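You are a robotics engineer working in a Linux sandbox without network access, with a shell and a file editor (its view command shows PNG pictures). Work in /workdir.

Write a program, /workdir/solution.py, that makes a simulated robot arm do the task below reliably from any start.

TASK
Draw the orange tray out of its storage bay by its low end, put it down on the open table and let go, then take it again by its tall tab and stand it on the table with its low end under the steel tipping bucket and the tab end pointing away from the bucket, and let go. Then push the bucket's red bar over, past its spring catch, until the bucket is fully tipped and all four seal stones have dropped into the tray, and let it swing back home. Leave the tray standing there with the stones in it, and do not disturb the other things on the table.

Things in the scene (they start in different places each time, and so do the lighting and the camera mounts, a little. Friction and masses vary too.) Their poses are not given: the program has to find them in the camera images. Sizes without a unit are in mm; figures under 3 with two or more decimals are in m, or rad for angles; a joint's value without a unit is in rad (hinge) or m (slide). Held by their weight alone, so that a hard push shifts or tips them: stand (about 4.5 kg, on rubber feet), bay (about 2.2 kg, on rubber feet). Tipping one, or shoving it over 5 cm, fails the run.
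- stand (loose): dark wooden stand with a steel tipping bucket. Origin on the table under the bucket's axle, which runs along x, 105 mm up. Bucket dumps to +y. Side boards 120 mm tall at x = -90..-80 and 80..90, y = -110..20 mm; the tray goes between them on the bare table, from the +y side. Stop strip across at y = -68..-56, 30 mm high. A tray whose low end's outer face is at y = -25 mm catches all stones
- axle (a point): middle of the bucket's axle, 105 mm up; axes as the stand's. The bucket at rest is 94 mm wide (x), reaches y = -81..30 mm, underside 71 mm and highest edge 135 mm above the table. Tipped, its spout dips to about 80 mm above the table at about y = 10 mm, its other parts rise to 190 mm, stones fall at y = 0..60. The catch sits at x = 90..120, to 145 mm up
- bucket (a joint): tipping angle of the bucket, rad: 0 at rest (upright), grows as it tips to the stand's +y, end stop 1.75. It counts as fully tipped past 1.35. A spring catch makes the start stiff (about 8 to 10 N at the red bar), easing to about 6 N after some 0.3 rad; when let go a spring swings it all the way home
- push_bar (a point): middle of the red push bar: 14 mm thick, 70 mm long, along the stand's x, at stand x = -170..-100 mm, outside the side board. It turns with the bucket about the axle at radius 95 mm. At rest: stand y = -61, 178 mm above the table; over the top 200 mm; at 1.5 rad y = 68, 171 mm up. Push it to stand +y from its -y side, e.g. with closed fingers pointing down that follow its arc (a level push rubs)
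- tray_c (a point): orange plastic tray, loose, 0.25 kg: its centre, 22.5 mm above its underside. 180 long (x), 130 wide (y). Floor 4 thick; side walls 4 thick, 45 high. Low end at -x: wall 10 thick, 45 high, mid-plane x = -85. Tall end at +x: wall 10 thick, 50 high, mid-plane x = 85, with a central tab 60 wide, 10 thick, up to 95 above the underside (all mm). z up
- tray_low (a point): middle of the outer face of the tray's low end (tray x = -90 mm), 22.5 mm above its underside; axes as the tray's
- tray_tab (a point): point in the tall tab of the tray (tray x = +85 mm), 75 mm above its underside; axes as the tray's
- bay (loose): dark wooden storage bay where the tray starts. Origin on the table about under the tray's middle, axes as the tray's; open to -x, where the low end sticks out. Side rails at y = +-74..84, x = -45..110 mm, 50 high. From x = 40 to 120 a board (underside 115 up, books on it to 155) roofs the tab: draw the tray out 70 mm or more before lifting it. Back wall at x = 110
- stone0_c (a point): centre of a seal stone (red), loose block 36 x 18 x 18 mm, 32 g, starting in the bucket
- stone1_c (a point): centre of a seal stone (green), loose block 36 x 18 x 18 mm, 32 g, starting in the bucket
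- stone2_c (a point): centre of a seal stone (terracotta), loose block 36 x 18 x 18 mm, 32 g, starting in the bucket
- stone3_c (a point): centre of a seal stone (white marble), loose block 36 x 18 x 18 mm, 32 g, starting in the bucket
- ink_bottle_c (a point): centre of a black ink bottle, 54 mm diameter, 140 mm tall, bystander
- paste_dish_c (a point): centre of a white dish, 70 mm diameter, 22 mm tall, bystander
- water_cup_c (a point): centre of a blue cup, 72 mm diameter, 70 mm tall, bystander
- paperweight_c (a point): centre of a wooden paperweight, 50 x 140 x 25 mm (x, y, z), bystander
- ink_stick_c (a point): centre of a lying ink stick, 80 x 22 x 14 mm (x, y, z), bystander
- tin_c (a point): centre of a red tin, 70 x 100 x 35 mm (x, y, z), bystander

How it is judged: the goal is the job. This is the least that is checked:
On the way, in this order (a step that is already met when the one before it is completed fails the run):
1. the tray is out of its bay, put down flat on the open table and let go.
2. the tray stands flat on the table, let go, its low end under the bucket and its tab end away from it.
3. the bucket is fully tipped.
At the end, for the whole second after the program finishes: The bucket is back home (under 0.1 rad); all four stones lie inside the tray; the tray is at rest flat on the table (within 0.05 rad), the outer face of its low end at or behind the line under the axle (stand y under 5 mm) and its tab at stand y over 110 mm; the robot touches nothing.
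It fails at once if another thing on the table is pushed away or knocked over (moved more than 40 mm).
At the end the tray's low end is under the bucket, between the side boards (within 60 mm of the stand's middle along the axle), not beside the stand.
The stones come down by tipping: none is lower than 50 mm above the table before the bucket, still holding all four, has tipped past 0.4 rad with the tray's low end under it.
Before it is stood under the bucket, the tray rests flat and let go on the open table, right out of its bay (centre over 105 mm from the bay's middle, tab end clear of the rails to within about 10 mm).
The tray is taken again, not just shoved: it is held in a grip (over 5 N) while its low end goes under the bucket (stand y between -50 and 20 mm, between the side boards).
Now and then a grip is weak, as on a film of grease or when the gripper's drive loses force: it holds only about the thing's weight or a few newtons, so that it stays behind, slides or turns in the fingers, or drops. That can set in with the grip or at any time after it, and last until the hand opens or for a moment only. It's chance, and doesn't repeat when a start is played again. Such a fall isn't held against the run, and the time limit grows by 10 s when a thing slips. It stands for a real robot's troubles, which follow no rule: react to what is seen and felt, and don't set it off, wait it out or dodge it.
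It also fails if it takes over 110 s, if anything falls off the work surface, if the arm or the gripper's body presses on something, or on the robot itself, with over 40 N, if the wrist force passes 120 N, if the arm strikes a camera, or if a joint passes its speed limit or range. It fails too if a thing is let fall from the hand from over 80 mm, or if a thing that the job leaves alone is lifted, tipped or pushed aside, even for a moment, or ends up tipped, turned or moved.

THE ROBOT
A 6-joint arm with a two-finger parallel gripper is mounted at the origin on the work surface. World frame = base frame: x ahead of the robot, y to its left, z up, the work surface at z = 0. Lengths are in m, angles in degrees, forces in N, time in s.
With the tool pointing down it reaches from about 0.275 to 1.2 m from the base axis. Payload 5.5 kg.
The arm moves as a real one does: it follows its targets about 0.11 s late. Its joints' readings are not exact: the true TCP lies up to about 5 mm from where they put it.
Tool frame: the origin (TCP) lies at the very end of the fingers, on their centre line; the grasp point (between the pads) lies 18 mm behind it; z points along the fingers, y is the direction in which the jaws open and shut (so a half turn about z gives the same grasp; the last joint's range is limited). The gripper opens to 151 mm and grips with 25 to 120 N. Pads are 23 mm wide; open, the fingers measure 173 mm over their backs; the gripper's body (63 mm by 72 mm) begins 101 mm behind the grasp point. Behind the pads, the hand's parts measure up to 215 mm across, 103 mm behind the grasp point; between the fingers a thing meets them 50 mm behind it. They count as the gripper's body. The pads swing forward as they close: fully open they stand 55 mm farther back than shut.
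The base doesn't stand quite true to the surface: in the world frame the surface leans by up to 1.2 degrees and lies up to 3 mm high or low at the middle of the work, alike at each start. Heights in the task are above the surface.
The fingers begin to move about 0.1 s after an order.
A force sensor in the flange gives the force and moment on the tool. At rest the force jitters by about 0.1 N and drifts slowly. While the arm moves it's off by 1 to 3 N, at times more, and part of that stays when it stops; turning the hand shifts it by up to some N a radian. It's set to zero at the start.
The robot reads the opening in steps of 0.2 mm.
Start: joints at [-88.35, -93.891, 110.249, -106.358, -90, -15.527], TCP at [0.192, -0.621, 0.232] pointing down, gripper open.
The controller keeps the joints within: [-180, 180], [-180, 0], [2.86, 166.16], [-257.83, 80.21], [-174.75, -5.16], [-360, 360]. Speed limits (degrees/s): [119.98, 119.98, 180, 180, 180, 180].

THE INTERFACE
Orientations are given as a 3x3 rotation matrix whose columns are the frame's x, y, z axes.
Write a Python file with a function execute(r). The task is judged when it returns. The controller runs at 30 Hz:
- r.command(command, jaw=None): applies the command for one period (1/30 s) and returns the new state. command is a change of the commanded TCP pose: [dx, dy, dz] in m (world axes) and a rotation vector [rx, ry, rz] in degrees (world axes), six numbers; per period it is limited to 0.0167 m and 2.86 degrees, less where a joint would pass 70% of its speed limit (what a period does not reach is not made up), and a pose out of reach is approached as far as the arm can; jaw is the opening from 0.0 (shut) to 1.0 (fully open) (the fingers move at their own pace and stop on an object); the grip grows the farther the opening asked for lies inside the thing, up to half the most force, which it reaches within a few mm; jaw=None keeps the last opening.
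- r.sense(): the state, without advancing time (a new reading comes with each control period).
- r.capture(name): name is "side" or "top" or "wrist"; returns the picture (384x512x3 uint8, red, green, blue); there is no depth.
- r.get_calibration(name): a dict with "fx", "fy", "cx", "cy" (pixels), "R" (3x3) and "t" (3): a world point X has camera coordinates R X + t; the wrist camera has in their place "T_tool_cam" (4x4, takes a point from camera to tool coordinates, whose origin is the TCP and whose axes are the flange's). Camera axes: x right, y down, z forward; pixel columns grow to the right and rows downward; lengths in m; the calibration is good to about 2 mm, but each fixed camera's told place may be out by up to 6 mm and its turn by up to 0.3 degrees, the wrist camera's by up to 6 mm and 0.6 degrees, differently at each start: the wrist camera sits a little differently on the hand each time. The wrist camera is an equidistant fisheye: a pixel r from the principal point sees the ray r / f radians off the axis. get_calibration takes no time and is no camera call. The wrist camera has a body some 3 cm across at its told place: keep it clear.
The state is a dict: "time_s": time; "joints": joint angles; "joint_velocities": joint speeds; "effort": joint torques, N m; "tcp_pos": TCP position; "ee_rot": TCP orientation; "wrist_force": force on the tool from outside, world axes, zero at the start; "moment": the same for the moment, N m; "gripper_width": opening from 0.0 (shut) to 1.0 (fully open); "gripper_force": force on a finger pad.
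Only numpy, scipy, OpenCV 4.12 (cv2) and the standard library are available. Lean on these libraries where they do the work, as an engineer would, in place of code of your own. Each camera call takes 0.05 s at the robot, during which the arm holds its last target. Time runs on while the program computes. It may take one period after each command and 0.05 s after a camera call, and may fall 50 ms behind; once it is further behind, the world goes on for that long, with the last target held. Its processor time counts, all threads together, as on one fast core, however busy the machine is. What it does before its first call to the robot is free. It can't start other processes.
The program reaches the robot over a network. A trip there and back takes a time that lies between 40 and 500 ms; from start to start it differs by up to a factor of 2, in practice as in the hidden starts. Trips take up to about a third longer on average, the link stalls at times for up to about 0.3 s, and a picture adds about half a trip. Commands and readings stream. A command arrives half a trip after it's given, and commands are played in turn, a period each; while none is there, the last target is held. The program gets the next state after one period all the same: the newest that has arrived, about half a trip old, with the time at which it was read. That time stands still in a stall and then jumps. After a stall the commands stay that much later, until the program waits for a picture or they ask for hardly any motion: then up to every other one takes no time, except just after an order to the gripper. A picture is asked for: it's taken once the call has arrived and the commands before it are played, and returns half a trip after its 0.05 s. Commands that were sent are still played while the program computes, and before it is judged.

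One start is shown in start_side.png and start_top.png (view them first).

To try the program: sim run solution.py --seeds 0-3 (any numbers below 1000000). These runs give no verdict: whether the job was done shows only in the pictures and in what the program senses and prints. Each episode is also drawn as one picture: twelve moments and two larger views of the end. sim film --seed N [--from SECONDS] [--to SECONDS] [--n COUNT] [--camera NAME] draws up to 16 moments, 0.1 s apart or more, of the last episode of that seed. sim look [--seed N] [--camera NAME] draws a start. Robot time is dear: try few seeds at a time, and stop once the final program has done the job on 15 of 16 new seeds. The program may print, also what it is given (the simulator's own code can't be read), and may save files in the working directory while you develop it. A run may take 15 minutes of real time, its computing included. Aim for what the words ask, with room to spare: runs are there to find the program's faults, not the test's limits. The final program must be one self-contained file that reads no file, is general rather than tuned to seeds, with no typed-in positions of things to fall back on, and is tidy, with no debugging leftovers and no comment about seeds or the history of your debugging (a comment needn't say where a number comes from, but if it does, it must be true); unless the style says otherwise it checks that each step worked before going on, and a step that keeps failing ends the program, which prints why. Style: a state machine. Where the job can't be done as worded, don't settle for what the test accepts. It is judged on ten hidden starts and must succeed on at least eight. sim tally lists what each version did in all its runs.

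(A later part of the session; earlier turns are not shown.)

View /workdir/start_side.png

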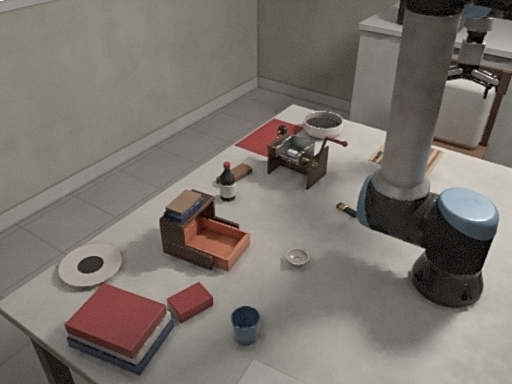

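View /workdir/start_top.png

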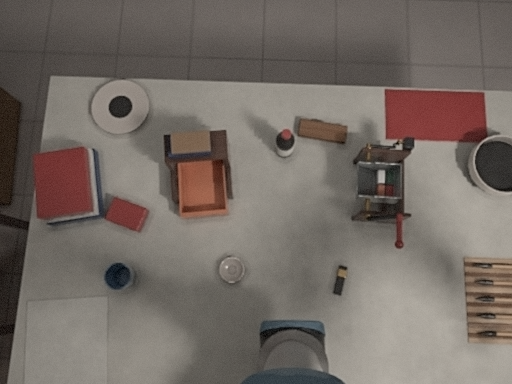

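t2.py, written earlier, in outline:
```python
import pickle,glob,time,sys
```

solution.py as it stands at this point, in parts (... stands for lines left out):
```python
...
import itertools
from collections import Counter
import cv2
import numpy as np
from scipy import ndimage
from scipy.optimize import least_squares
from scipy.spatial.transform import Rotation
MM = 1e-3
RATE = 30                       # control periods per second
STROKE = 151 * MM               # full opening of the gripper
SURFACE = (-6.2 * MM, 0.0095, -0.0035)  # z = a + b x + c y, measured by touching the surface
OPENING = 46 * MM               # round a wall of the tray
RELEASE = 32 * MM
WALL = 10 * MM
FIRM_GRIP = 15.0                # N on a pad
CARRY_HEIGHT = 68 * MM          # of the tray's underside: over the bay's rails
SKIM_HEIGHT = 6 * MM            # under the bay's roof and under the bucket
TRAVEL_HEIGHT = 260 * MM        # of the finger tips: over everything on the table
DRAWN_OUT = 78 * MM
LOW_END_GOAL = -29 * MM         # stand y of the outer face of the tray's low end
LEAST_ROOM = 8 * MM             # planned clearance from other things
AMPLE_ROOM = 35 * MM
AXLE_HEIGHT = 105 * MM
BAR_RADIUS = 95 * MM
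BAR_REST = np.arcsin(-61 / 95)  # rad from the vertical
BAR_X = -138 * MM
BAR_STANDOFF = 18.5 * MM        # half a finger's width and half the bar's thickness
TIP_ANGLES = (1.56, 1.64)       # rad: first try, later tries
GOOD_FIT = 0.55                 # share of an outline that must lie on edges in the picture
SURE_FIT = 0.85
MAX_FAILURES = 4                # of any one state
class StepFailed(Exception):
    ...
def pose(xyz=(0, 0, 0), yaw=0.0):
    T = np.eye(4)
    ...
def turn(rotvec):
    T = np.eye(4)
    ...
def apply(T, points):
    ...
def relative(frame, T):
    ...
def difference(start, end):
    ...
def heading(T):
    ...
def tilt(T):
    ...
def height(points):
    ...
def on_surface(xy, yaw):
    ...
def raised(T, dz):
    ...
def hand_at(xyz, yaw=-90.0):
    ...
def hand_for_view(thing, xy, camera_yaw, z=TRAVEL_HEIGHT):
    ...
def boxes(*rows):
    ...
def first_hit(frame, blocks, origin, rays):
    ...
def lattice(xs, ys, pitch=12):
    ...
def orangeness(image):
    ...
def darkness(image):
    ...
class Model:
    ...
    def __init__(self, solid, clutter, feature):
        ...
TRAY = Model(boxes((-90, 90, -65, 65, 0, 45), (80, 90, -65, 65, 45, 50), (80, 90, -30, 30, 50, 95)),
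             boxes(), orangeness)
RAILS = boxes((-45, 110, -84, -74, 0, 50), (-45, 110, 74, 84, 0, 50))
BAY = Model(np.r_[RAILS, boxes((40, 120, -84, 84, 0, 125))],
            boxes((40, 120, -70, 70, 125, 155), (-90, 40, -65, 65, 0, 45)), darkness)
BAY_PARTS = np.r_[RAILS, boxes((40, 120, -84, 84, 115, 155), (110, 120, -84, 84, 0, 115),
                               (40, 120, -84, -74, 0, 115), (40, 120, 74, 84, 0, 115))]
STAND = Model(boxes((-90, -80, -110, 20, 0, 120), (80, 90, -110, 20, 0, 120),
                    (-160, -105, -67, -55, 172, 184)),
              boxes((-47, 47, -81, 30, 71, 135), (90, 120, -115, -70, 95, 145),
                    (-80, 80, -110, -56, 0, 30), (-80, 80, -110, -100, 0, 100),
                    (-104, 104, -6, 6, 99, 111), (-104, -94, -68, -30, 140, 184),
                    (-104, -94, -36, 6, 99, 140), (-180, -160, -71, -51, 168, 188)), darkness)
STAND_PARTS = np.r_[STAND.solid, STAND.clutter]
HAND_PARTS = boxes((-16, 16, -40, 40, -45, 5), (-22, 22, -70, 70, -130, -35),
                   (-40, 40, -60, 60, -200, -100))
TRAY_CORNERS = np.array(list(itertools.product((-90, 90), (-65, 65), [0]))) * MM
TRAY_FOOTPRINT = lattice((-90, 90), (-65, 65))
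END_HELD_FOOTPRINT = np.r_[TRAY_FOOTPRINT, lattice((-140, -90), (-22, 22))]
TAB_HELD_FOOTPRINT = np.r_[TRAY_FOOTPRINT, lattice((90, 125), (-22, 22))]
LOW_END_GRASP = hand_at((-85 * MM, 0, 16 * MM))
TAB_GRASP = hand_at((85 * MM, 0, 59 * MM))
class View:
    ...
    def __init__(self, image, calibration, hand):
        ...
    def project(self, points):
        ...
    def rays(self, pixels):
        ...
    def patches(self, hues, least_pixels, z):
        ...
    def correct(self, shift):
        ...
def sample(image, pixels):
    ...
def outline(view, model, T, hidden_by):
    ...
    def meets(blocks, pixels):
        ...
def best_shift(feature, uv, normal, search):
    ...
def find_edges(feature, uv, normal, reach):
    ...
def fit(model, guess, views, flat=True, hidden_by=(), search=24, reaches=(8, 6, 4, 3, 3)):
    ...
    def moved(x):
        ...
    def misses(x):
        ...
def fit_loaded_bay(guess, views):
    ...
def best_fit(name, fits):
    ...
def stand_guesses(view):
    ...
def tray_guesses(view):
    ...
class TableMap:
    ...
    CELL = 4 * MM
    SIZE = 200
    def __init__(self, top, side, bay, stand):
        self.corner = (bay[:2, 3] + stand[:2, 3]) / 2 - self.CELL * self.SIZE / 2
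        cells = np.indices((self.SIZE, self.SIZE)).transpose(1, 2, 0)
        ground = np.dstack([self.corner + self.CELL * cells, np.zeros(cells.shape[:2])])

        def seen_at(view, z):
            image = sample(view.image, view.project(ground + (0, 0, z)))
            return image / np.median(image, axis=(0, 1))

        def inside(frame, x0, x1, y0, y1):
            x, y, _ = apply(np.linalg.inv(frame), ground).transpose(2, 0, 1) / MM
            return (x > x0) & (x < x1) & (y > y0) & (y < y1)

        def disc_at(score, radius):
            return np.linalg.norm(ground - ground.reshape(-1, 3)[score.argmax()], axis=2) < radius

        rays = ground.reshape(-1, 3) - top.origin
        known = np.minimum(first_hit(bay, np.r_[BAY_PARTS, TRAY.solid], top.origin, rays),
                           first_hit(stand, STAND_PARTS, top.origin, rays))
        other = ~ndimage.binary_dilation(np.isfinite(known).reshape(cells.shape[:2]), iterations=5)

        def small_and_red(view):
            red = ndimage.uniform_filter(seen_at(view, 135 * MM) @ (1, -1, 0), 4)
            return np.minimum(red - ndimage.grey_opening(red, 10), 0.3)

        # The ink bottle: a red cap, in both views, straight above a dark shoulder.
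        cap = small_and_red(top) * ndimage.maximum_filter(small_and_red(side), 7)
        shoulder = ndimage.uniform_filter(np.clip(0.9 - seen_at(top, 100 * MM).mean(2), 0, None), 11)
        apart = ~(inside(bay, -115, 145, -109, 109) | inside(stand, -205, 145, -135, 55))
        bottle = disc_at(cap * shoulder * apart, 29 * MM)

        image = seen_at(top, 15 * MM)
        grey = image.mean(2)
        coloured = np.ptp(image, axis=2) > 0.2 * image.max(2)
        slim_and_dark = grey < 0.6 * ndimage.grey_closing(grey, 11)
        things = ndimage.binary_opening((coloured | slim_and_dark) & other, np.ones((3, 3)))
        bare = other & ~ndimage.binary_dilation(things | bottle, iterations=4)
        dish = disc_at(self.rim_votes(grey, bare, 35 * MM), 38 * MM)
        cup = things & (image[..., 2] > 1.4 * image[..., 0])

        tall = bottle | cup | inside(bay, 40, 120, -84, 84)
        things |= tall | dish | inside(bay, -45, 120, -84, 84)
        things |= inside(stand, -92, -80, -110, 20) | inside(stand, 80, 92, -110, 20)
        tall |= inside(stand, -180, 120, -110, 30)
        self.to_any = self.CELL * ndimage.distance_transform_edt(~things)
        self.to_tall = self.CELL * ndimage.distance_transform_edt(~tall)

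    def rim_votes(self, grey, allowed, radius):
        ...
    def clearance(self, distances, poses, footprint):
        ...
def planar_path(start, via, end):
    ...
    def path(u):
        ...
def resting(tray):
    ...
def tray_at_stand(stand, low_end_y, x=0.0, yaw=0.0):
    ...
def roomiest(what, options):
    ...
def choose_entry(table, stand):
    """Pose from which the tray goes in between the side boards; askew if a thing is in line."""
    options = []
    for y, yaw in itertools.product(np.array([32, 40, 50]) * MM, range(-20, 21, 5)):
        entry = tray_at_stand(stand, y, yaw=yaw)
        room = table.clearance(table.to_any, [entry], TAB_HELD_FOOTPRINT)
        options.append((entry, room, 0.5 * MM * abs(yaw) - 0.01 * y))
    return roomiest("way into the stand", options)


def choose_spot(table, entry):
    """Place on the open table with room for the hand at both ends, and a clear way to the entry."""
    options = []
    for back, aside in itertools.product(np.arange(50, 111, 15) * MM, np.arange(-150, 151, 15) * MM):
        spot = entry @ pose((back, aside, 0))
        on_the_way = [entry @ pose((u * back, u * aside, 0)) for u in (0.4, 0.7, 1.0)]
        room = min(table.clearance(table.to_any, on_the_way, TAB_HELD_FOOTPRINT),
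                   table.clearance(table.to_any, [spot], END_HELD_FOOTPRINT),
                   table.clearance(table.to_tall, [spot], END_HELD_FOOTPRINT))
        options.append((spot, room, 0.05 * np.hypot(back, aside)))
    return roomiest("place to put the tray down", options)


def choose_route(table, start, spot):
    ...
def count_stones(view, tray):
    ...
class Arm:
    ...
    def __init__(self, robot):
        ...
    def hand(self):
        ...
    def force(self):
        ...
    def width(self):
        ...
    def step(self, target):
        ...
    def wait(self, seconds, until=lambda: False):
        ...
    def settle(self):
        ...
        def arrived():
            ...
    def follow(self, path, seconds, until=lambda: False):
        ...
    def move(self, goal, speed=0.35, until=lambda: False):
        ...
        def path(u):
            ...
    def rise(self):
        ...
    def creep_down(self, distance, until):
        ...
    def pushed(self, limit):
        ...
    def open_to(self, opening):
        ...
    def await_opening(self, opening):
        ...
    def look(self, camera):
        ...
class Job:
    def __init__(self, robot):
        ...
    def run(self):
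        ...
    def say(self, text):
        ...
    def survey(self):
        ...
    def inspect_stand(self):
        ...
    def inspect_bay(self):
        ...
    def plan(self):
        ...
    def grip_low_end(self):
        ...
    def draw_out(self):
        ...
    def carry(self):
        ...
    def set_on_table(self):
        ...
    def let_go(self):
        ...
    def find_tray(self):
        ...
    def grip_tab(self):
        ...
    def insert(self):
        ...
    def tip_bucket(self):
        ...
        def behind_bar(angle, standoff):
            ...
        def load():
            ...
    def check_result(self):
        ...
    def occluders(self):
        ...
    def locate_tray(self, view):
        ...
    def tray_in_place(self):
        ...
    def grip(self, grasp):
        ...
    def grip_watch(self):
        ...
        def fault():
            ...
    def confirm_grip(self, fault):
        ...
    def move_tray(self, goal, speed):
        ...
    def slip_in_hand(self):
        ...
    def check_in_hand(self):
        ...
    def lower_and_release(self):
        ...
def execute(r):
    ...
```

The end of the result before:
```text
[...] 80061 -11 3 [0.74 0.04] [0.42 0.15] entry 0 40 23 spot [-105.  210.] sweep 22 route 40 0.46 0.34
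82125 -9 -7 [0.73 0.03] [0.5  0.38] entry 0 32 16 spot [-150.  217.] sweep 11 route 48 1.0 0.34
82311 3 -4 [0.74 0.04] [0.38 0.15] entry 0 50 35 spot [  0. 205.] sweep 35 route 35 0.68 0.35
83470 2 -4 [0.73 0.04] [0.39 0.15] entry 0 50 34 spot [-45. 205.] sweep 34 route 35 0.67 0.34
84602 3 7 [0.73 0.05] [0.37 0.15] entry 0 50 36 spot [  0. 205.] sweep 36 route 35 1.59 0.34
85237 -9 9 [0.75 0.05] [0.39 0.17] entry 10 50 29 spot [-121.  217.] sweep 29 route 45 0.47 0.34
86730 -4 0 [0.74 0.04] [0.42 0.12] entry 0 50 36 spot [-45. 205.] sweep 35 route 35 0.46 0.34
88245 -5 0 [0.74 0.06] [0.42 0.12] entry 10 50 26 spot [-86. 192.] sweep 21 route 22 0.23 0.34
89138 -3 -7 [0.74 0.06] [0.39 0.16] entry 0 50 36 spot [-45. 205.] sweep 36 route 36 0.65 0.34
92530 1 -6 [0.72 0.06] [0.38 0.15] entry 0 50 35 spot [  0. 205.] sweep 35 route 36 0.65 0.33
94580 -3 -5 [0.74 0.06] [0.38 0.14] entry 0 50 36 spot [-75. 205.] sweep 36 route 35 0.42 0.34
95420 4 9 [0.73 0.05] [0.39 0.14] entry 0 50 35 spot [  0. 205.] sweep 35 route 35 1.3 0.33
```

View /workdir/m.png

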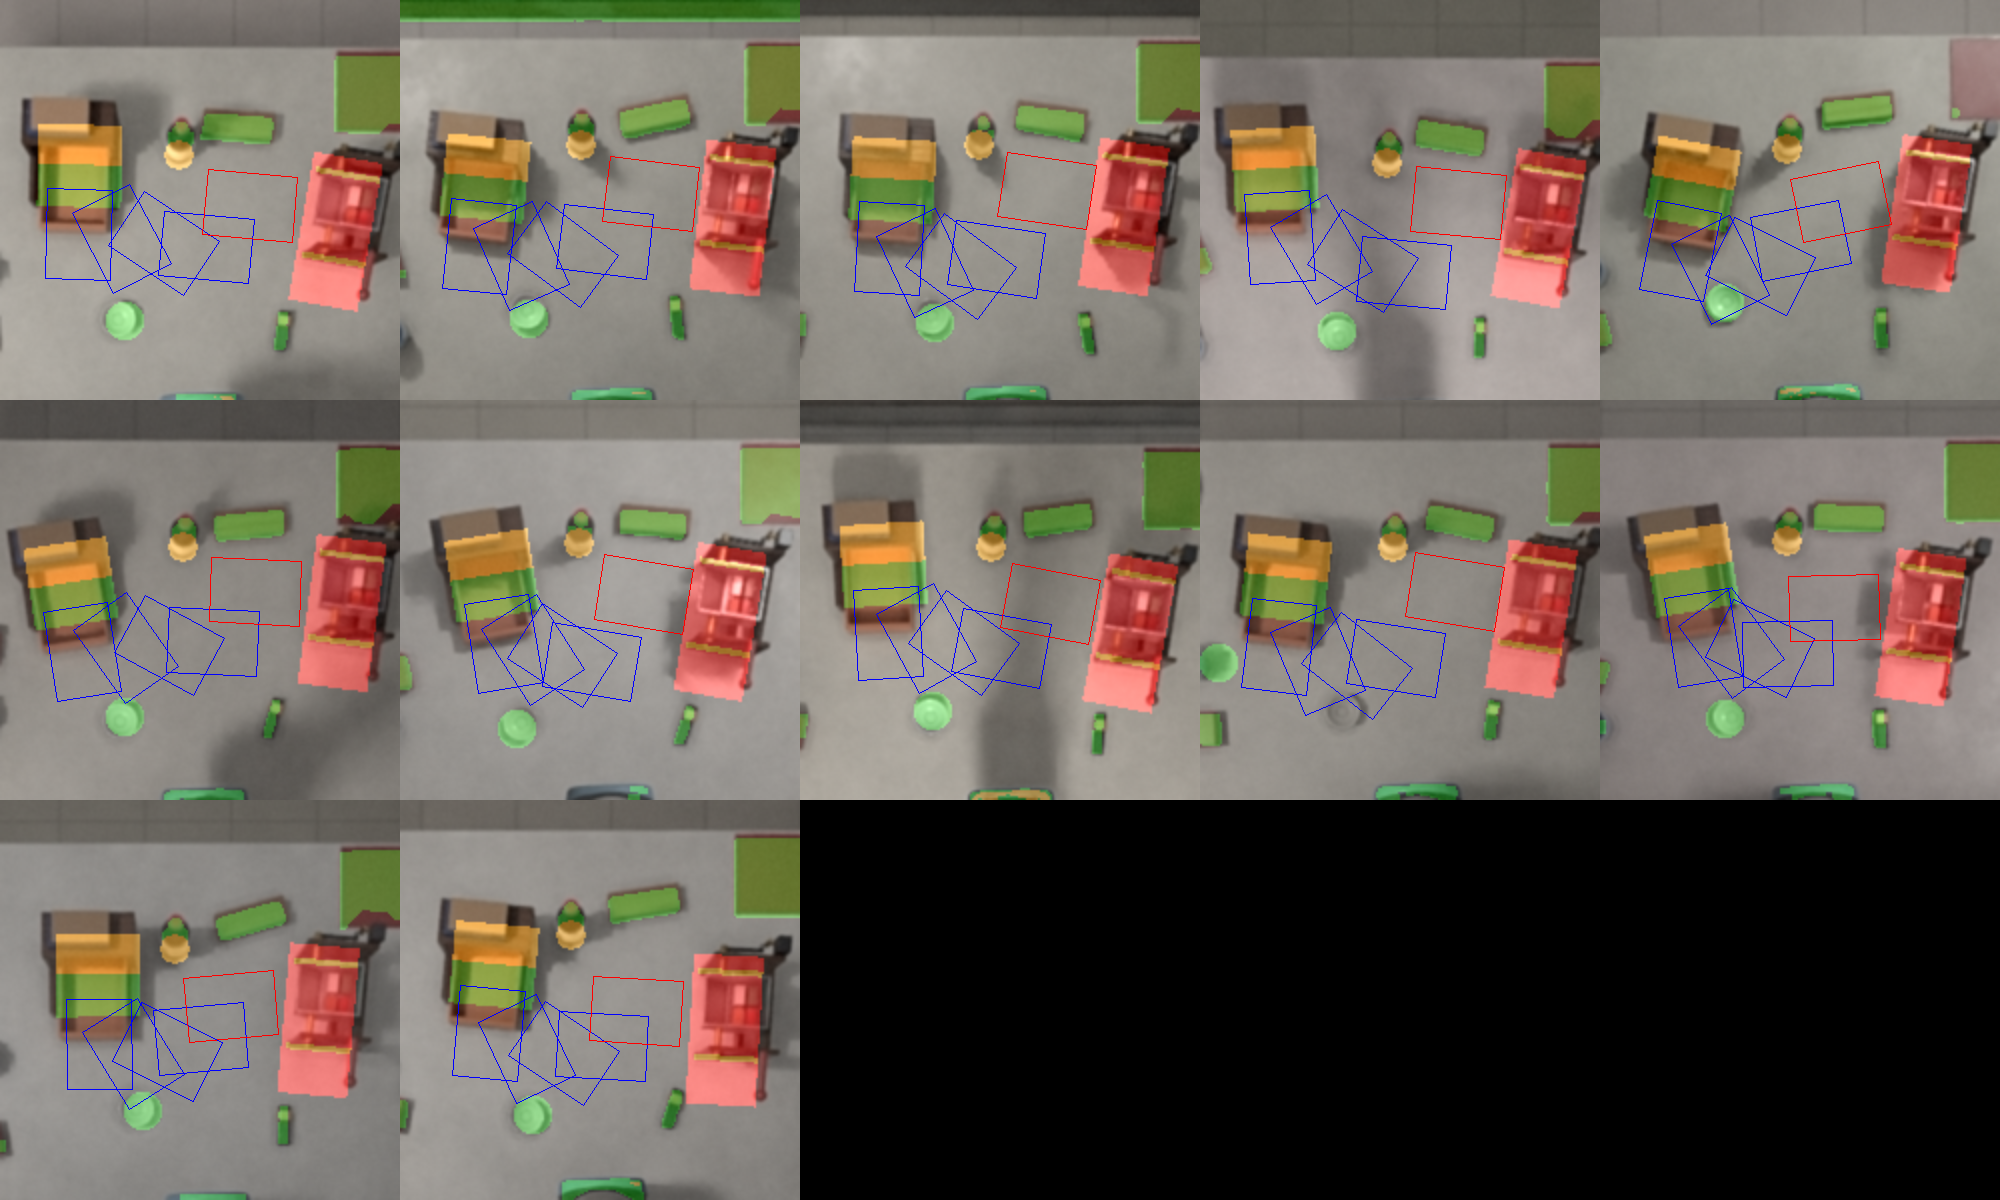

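```bash
cd /workdir; python3 - <<'E'
s=open('solution.py').read()
s=s.replace("(0.4, 0.7, 1.0)","(0.15, 0.3, 0.5, 0.75, 1.0)").replace("0.5 * MM * abs(yaw)","0.35 * MM * abs(yaw)")
s=s.replace('''        def disc_at(score, radius):
            return np.linalg.norm(ground - ground.reshape(-1, 3)[score.argmax()], axis=2) < radius
''','''        def discs_at_peaks(score, radius):
            return self.CELL * ndimage.distance_transform_edt(score < 0.93 * score.max()) < radius
''').replace("disc_at(cap * shoulder * apart, 29","discs_at_peaks(cap * shoulder * apart, 27").replace("disc_at(self.rim_votes(grey, bare, 35 * MM), 38 * MM)","discs_at_peaks(self.rim_votes(grey, bare, 35 * MM), 36 * MM)")
open('solution.py','w').write(s)
E
cat solution.py wrap.txt > dev.py; sim run dev.py --seeds 0,4
```

```text
seed 0: ran (75.2 s, 1.3 s of it while the program computed)
  peaks (forces smoothed over 0.04 s; joint_speed as a share of its limit): {'wrist_N': 14.5, 'joint_speed': 0.3}
  printed:
       0.0 s  survey
       0.3 s  inspect_stand
       4.1 s  inspect_bay
       7.2 s  plan
       7.2 s  grip_low_end
      13.3 s  draw_out
      18.2 s  draw_out failed: the tray is not where it was in the hand
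      18.2 s  let_go
      24.0 s  find_tray
      26.2 s  grip_low_end
      32.5 s  draw_out
      35.8 s  draw_out failed: the tray is not where it was in the hand
      35.8 s  let_go
      41.4 s  find_tray
      43.3 s  grip_low_end
      49.2 s  draw_out
      50.1 s  draw_out failed: the tray has met something
      50.1 s  let_go
      56.0 s  find_tray
      58.0 s  grip_low_end
      63.8 s  draw_out
      67.1 s  draw_out failed: the tray is not where it was in the hand
      67.1 s  giving up, draw_out keeps failing: the tray is not where it was in the hand
    tag 82857 2S:0.20 2S:0.90 2B:0.50 2T:0.59 2B:0.53 2T:0.11 2B:0.95 2T:0.96 3S:0.92 4B:0.98 4T:1.00 4S:0.89 5T:0.77 6T:0.68 6T:0.70 7T:0.97 7T:0.99 8T:0.58 9T:0.69 9T:0.69 10T:0.97 10T:0.99 11T:0.63 12T:0.97 12T:0.98 13T:0.61 14T:0.70 14T:0.70
seed 4: ran (70.63 s, 1.25 s of it while the program computed)
  peaks (forces smoothed over 0.04 s; joint_speed as a share of its limit): {'wrist_N': 14.34, 'joint_speed': 0.3}
  printed:
       0.0 s  survey
       0.3 s  inspect_stand
       4.2 s  inspect_bay
       7.1 s  plan
       7.1 s  grip_low_end
      13.0 s  draw_out
      17.9 s  draw_out failed: the tray is not where it was in the hand
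      17.9 s  let_go
      22.9 s  find_tray
      24.9 s  grip_low_end
      30.6 s  draw_out
      33.8 s  draw_out failed: the tray is not where it was in the hand
      33.8 s  let_go
      39.1 s  find_tray
      41.1 s  grip_low_end
      46.7 s  draw_out
      47.6 s  draw_out failed: the tray has met something
      47.6 s  let_go
      53.5 s  find_tray
      55.4 s  grip_low_end
      61.1 s  draw_out
      62.0 s  draw_out failed: the tray has met something
      62.0 s  giving up, draw_out keeps failing: the tray has met something
    tag 38291 2S:0.17 2S:0.71 2S:0.17 2S:0.71 2S:0.17 2S:0.71 2B:0.78 2T:0.92 3S:0.66 4B:0.92 4T:0.99 4S:0.53 5T:0.95 6T:0.43 6T:0.68 7T:0.86 7T:0.97 8T:0.80 9T:0.70 9T:0.74 10T:0.86 10T:0.98 11T:0.81 12T:0.86 12T:0.97 13T:0.81
seed 0 drawn, picture: /workdir/pics/film_55_0.png
seed 4 drawn, picture: /workdir/pics/film_55_4.png
2 run
```

```bash
cd /workdir; cat > show.py <<'E'
from t2 import *
D=pickle.load(open(f'd/r_{sys.argv[1]}.pk','rb')); idx=[int(a) for a in sys.argv[2].split(',')]; k=float(sys.argv[3]) if len(sys.argv)>3 else 1.3
O=[]
for i in idx:
    v=mk(D['pics'][i-1]); im=cv2.resize(D['pics'][i-1][1][...,::-1],None,fx=k,fy=k,interpolation=cv2.INTER_CUBIC)
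    for name in ('TRAY','STAND','BAY'):
        F=[f for f in D['fits'] if f[0]==i and f[1]==name]
        if not F: continue
        f=max(F,key=lambda f:f[3]); hid=[(D['bay'],BAY_PARTS),(D['stand'],STAND_PARTS)] if name=='TRAY' else []
        for u in outline(v,globals()[name],f[2],hid)[1]: cv2.circle(im,tuple(((u+.5)*k).astype(int)),1,(0,255,0) if name=='TRAY' else (255,255,0),-1)
    cv2.putText(im,str(i),(5,20),0,.7,(0,0,255),2); O.append(im)
while len(O)%3: O.append(O[0]*0)
cv2.imwrite('m.png',np.vstack([np.hstack(O[i:i+3]) for i in range(0,len(O),3)]))
E
cat > sig.py <<'E'
from t2 import *
D=pickle.load(open(f'd/r_{sys.argv[1]}.pk','rb')); a,b=float(sys.argv[2]),float(sys.argv[3])
for s in [s for s in D['st'] if a<=s['time_s']<=b][::int(sys.argv[4])]: print(round(s['time_s'],2),(s['tcp_pos']*1e3).round(1),s['wrist_force'].round(1),s['moment'].round(2),round(s['gripper_width']*151,1),round(s['gripper_force'],1))
E
python3 show.py 82857 5,6,8,9,11,13; python3 sig.py 82857 9 24 6;python3 sig.py 82857 47 51 4
```

View /workdir/m.png

```text
9.03 [588.4 253.3  95.7] [ 2.3 -2.5 -0.1] [-0.17 -0.03 -0.01] 46.0 0.0
9.23 [586.1 248.   84.5] [ 2.5 -0.9 -0. ] [-0.04 -0.08 -0.01] 46.0 0.0
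9.44 [586.3 248.   84.5] [ 2.6 -0.7  0.5] [-0.01 -0.08 -0.01] 46.0 0.0
9.64 [586.4 248.   83.2] [ 3.2 -1.4  0.3] [-0.01 -0.11 -0.  ] 46.0 0.0
9.82 [586.5 248.   78.1] [ 3.  -0.9  0.4] [-0.03 -0.08  0.  ] 46.0 0.0
10.04 [586.6 248.   65.1] [ 2.5 -0.2  0.1] [-0.01 -0.08  0.01] 46.0 0.0
10.2 [586.7 247.9  53. ] [ 2.2 -0.5 -0.3] [-0.03 -0.08  0.  ] 46.0 0.0
10.42 [586.8 247.8  36. ] [ 2.5 -0.7  0.4] [-0.02 -0.09 -0.01] 46.0 0.0
10.64 [586.9 247.8  21.9] [ 2.9 -1.9 -0.1] [-0.01 -0.1  -0.  ] 46.0 0.0
10.84 [586.9 247.7  15.4] [ 2.6 -1.  -0.2] [-0.   -0.09 -0.01] 46.0 0.0
11.04 [587.  247.8  14.5] [ 2.6 -0.7 -0. ] [-0.01 -0.1  -0.  ] 29.0 0.0
11.22 [587.5 247.8  15. ] [ 2.1 -1.1  5.9] [-0.11  0.07 -0.03] 7.1 61.0
11.43 [587.5 247.8  15. ] [ 1.8 -0.6  6.5] [-0.03  0.19 -0.03] 7.1 61.0
11.63 [587.5 247.8  15. ] [ 1.6 -1.   6.6] [-0.02  0.18 -0.05] 7.1 61.0
11.83 [587.5 247.8  15. ] [ 1.7 -0.9  6.4] [-0.04  0.2  -0.04] 7.1 61.0
12.03 [587.5 247.8  15. ] [ 1.8 -1.   6.5] [-0.04  0.19 -0.03] 7.1 61.0
12.23 [587.5 247.8  15. ] [ 1.8 -0.8  6.5] [-0.03  0.18 -0.04] 7.1 61.0
12.44 [587.5 247.8  15. ] [ 1.7 -0.7  6.5] [-0.04  0.18 -0.03] 7.1 61.0
12.61 [587.5 247.8  15. ] [ 1.8 -1.   6.5] [-0.04  0.19 -0.02] 7.1 61.0
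12.83 [587.5 247.8  15. ] [ 1.8 -0.9  6.6] [-0.04  0.18 -0.02] 7.1 61.0
13.03 [587.5 247.8  15. ] [ 1.8 -0.8  6.5] [-0.04  0.2  -0.03] 7.1 61.0
13.24 [587.5 247.8  15. ] [ 1.8 -0.9  6.5] [-0.05  0.18 -0.05] 7.1 61.0
13.82 [587.5 247.8  15. ] [ 2.  -1.   6.5] [-0.05  0.19 -0.03] 7.1 61.0
14.0 [587.5 247.8  15. ] [ 3.2 -0.5  4.2] [ 0.07 -0.3  -0.04] 7.1 60.7
14.22 [586.6 247.7  15.3] [ 2.9 -0.9 -1.6] [-0.02 -0.2   0.01] 6.9 60.1
14.42 [586.2 247.7  15.9] [ 3.5 -0.8 -1.7] [-0.01 -0.23  0.01] 6.9 60.1
14.62 [580.  247.9  15.9] [ 3.6 -1.2 -1.9] [-0.01 -0.27 -0.01] 6.9 60.1
14.82 [565.3 248.3  15.7] [ 3.1 -0.7 -1.5] [-0.02 -0.21 -0.01] 6.9 60.1
15.03 [545.2 248.9  15.5] [ 2.8 -1.2 -2.3] [-0.01 -0.14  0.  ] 6.9 60.1
15.18 [531.7 249.3  15.4] [ 3.2 -0.3 -1.9] [-0.02 -0.14 -0.  ] 6.9 60.1
15.41 [516.4 249.8  15.2] [ 2.7 -1.2 -1.3] [-0.01 -0.09 -0.  ] 6.9 60.1
15.62 [511.7 249.9  15.7] [ 4.  -1.1 -2.4] [-0.   -0.12  0.01] 6.9 60.1
15.81 [508.5 250.   24.8] [ 2.8 -1.  -3.7] [-0.01  0.15  0.01] 6.9 60.4
16.02 [502.  250.2  46.7] [ 3.1 -1.7 -3.2] [-0.    0.17  0.02] 6.9 60.4
16.21 [496.3 250.4  66.4] [ 2.6 -1.5 -3.2] [ 0.01  0.2  -0.  ] 6.9 60.4
16.4 [492.5 250.6  79. ] [ 1.9 -1.3 -2.5] [-0.01  0.22 -0.01] 6.9 60.4
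16.62 [491.8 250.5  80.9] [ 2.9 -0.8 -3.3] [ 0.01  0.19 -0.  ] 6.9 60.4
16.82 [491.7 250.5  80.8] [ 3.  -0.7 -3.5] [-0.    0.16 -0.01] 6.9 60.4
17.0 [491.7 250.5  80.8] [ 2.9 -0.8 -3.4] [-0.01  0.17  0.  ] 6.9 60.4
17.23 [491.7 250.5  80.8] [ 2.9 -0.9 -3.4] [-0.01  0.19  0.01] 6.9 60.4
17.43 [491.7 250.5  80.8] [ 2.9 -0.8 -3.5] [-0.01  0.17  0.  ] 6.9 60.4
17.6 [491.7 250.5  80.8] [ 2.9 -0.9 -3.6] [-0.01  0.17 -0.  ] 6.9 60.4
17.82 [491.7 250.5  80.8] [ 3.  -0.8 -3.5] [ 0.    0.18 -0.  ] 6.9 60.4
18.02 [491.7 250.5  80.8] [ 2.7 -0.7 -3.6] [ 0.01  0.18 -0.  ] 6.9 60.4
18.71 [491.7 250.5  80.8] [ 2.9 -0.6 -3.4] [ 0.01  0.17 -0.01] 6.9 60.4
18.92 [491.7 250.5  80.8] [ 2.8 -0.7 -3.6] [-0.    0.17  0.  ] 6.9 60.4
19.12 [491.8 250.5  80.1] [ 2.8 -0.7 -3. ] [-0.01  0.18 -0.01] 6.9 60.4
19.29 [491.8 250.5  77.6] [ 2.3 -0.9 -3.1] [ 0.    0.19 -0.  ] 6.9 60.4
19.49 [491.8 250.5  71.9] [ 2.9 -1.  -2.8] [-0.01  0.18  0.01] 6.9 60.4
19.67 [491.8 250.5  65. ] [ 2.4 -0.5 -3.1] [-0.01  0.16  0.01] 6.9 60.4
19.91 [491.7 250.5  53.6] [ 2.6 -1.2 -2.7] [-0.    0.18 -0.  ] 6.9 60.4
20.1 [491.7 250.5  44.2] [ 2.9 -1.5 -3. ] [0.   0.19 0.01] 6.9 60.4
20.31 [491.7 250.5  34.6] [ 2.7 -0.5 -3.1] [0.01 0.18 0.  ] 6.9 60.4
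20.52 [491.7 250.5  27.3] [ 2.3 -1.  -2.8] [-0.01  0.19  0.01] 6.9 60.4
20.71 [491.7 250.5  22.2] [ 2.8 -0.7 -3.5] [0.   0.18 0.01] 6.9 60.4
20.91 [491.7 250.5  19.8] [ 2.5 -0.9 -3.2] [-0.    0.18  0.  ] 6.9 60.4
21.11 [491.7 250.5  19.6] [ 2.5 -1.  -2.7] [-0.01  0.19  0.01] 6.9 60.4
21.32 [491.7 250.5  18.8] [ 2.3 -0.4 -3.2] [ 0.01  0.19 -0.  ] 6.9 60.4
21.48 [491.7 250.5  18.6] [ 2.5 -0.6 -2.6] [0.01 0.18 0.  ] 6.9 60.4
21.69 [491.7 250.5  17.8] [ 2.5 -0.6 -2.9] [-0.    0.18 -0.  ] 6.9 60.4
21.91 [491.7 250.5  17.4] [ 2.7 -0.7 -2.6] [-0.    0.18  0.  ] 6.9 60.4
22.1 [491.7 250.5  16.8] [ 2.4 -0.7 -2.1] [ 0.    0.16 -0.  ] 6.9 60.4
22.15 [491.8 250.5  16.8] [ 2.3 -0.6 -2.4] [-0.    0.16  0.01] 6.9 60.4
22.49 [491.8 250.5  16.1] [ 2.4 -0.6 -1.9] [-0.01  0.13  0.  ] 6.9 60.4
22.68 [491.8 250.5  15.8] [ 2.4 -0.7 -1.7] [-0.    0.12  0.01] 6.9 60.4
22.89 [491.9 250.5  15.2] [ 2.5 -0.4 -1.2] [ 0.    0.08 -0.  ] 6.9 60.5
23.1 [491.9 250.5  14.9] [ 2.2 -0.6 -1. ] [-0.01  0.07  0.  ] 6.9 60.5
23.27 [491.9 250.6  14.3] [ 2.  -0.5 -1.1] [-0.01  0.08 -0.  ] 6.9 60.6
23.5 [492.1 250.6  14.1] [ 0.1 -0.8  6.4] [-0.12  0.85 -0.03] 6.9 61.9
23.7 [492.5 250.7  14. ] [-1.4 -1.4 11.8] [-0.19  1.36 -0.03] 6.9 62.8
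23.9 [492.1 250.6  13.6] [ 2.6 -0.8 -0.1] [-0.01 -0.08 -0.01] 19.9 0.0
47.02 [475.5 250.8  13.7] [ 2.8 -0.7  0.2] [-0.01 -0.09  0.  ] 23.7 0.0
47.15 [476.  250.9  14.2] [ 4.  -0.7  5.8] [-0.06 -0.37 -0.02] 7.1 60.2
47.27 [476.1 250.9  14.2] [ 1.7 -0.7  8.1] [-0.11  0.25 -0.06] 7.1 60.7
47.42 [476.1 250.9  14.2] [ 1.8 -0.8  8.1] [-0.11  0.24 -0.05] 7.1 60.7
47.54 [476.1 250.9  14.2] [ 1.7 -0.8  8.1] [-0.1   0.24 -0.05] 7.1 60.7
47.64 [476.1 250.9  14.2] [ 1.9 -0.8  8. ] [-0.12  0.24 -0.05] 7.1 60.7
47.82 [476.1 250.9  14.2] [ 1.7 -0.9  8.1] [-0.12  0.25 -0.05] 7.1 60.7
47.96 [476.1 250.9  14.2] [ 1.8 -0.8  8.2] [-0.1   0.25 -0.06] 7.1 60.7
48.08 [476.1 250.9  14.2] [ 1.7 -0.8  8. ] [-0.12  0.24 -0.06] 7.1 60.7
48.23 [476.1 250.9  14.2] [ 1.6 -1.   8. ] [-0.12  0.24 -0.05] 7.1 60.7
48.35 [476.1 250.9  14.2] [ 1.6 -0.9  8.1] [-0.12  0.25 -0.04] 7.1 60.7
48.48 [476.1 250.9  14.2] [ 1.8 -0.8  8.1] [-0.11  0.24 -0.05] 7.1 60.7
48.62 [476.1 250.9  14.2] [ 1.7 -0.9  8.1] [-0.12  0.23 -0.05] 7.1 60.7
48.75 [476.1 250.9  14.2] [ 1.8 -0.8  8.1] [-0.12  0.23 -0.05] 7.1 60.7
48.88 [476.1 250.9  14.2] [ 1.6 -0.8  8.1] [-0.11  0.23 -0.05] 7.1 60.7
48.99 [476.1 250.9  14.2] [ 1.7 -0.9  8.1] [-0.12  0.25 -0.04] 7.1 60.7
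49.14 [476.1 250.9  14.2] [ 1.5 -0.8  8.1] [-0.12  0.24 -0.05] 7.1 60.7
49.63 [476.1 250.9  14.2] [ 1.8 -1.   8. ] [-0.14  0.24 -0.04] 7.1 60.7
49.8 [476.1 250.9  14.2] [ 1.8 -1.   8.1] [-0.14  0.24 -0.05] 7.1 60.7
49.93 [476.1 250.9  14.3] [ 3.3 -0.4  4.7] [ 0.04 -0.34 -0.06] 7.1 60.3
50.08 [475.1 250.7  16.6] [ 3.5 -0.7 -3.9] [-0.01  0.07 -0.  ] 6.9 60.1
50.19 [474.8 250.7  24.2] [ 2.3 -0.6 -3.8] [-0.01  0.21  0.01] 6.9 60.4
50.34 [474.7 250.7  39. ] [ 2.3 -0.8 -3.4] [-0.02  0.27 -0.01] 6.9 60.5
50.47 [475.1 250.8  46.7] [ 2.4 -0.9 -2.5] [-0.01  0.16  0.01] 6.9 60.4
50.59 [474.8 250.7  47.1] [ 2.4 -0.8 -3.3] [-0.    0.19  0.  ] 6.9 60.4
50.73 [474.7 250.7  47.1] [ 2.4 -0.8 -3.2] [-0.    0.19  0.  ] 6.9 60.4
50.87 [474.7 250.7  47.1] [ 2.6 -0.9 -3.3] [-0.    0.19  0.  ] 6.9 60.4
50.98 [474.7 250.7  47.1] [ 2.7 -0.8 -3.3] [-0.01  0.19 -0.  ] 6.9 60.4
```

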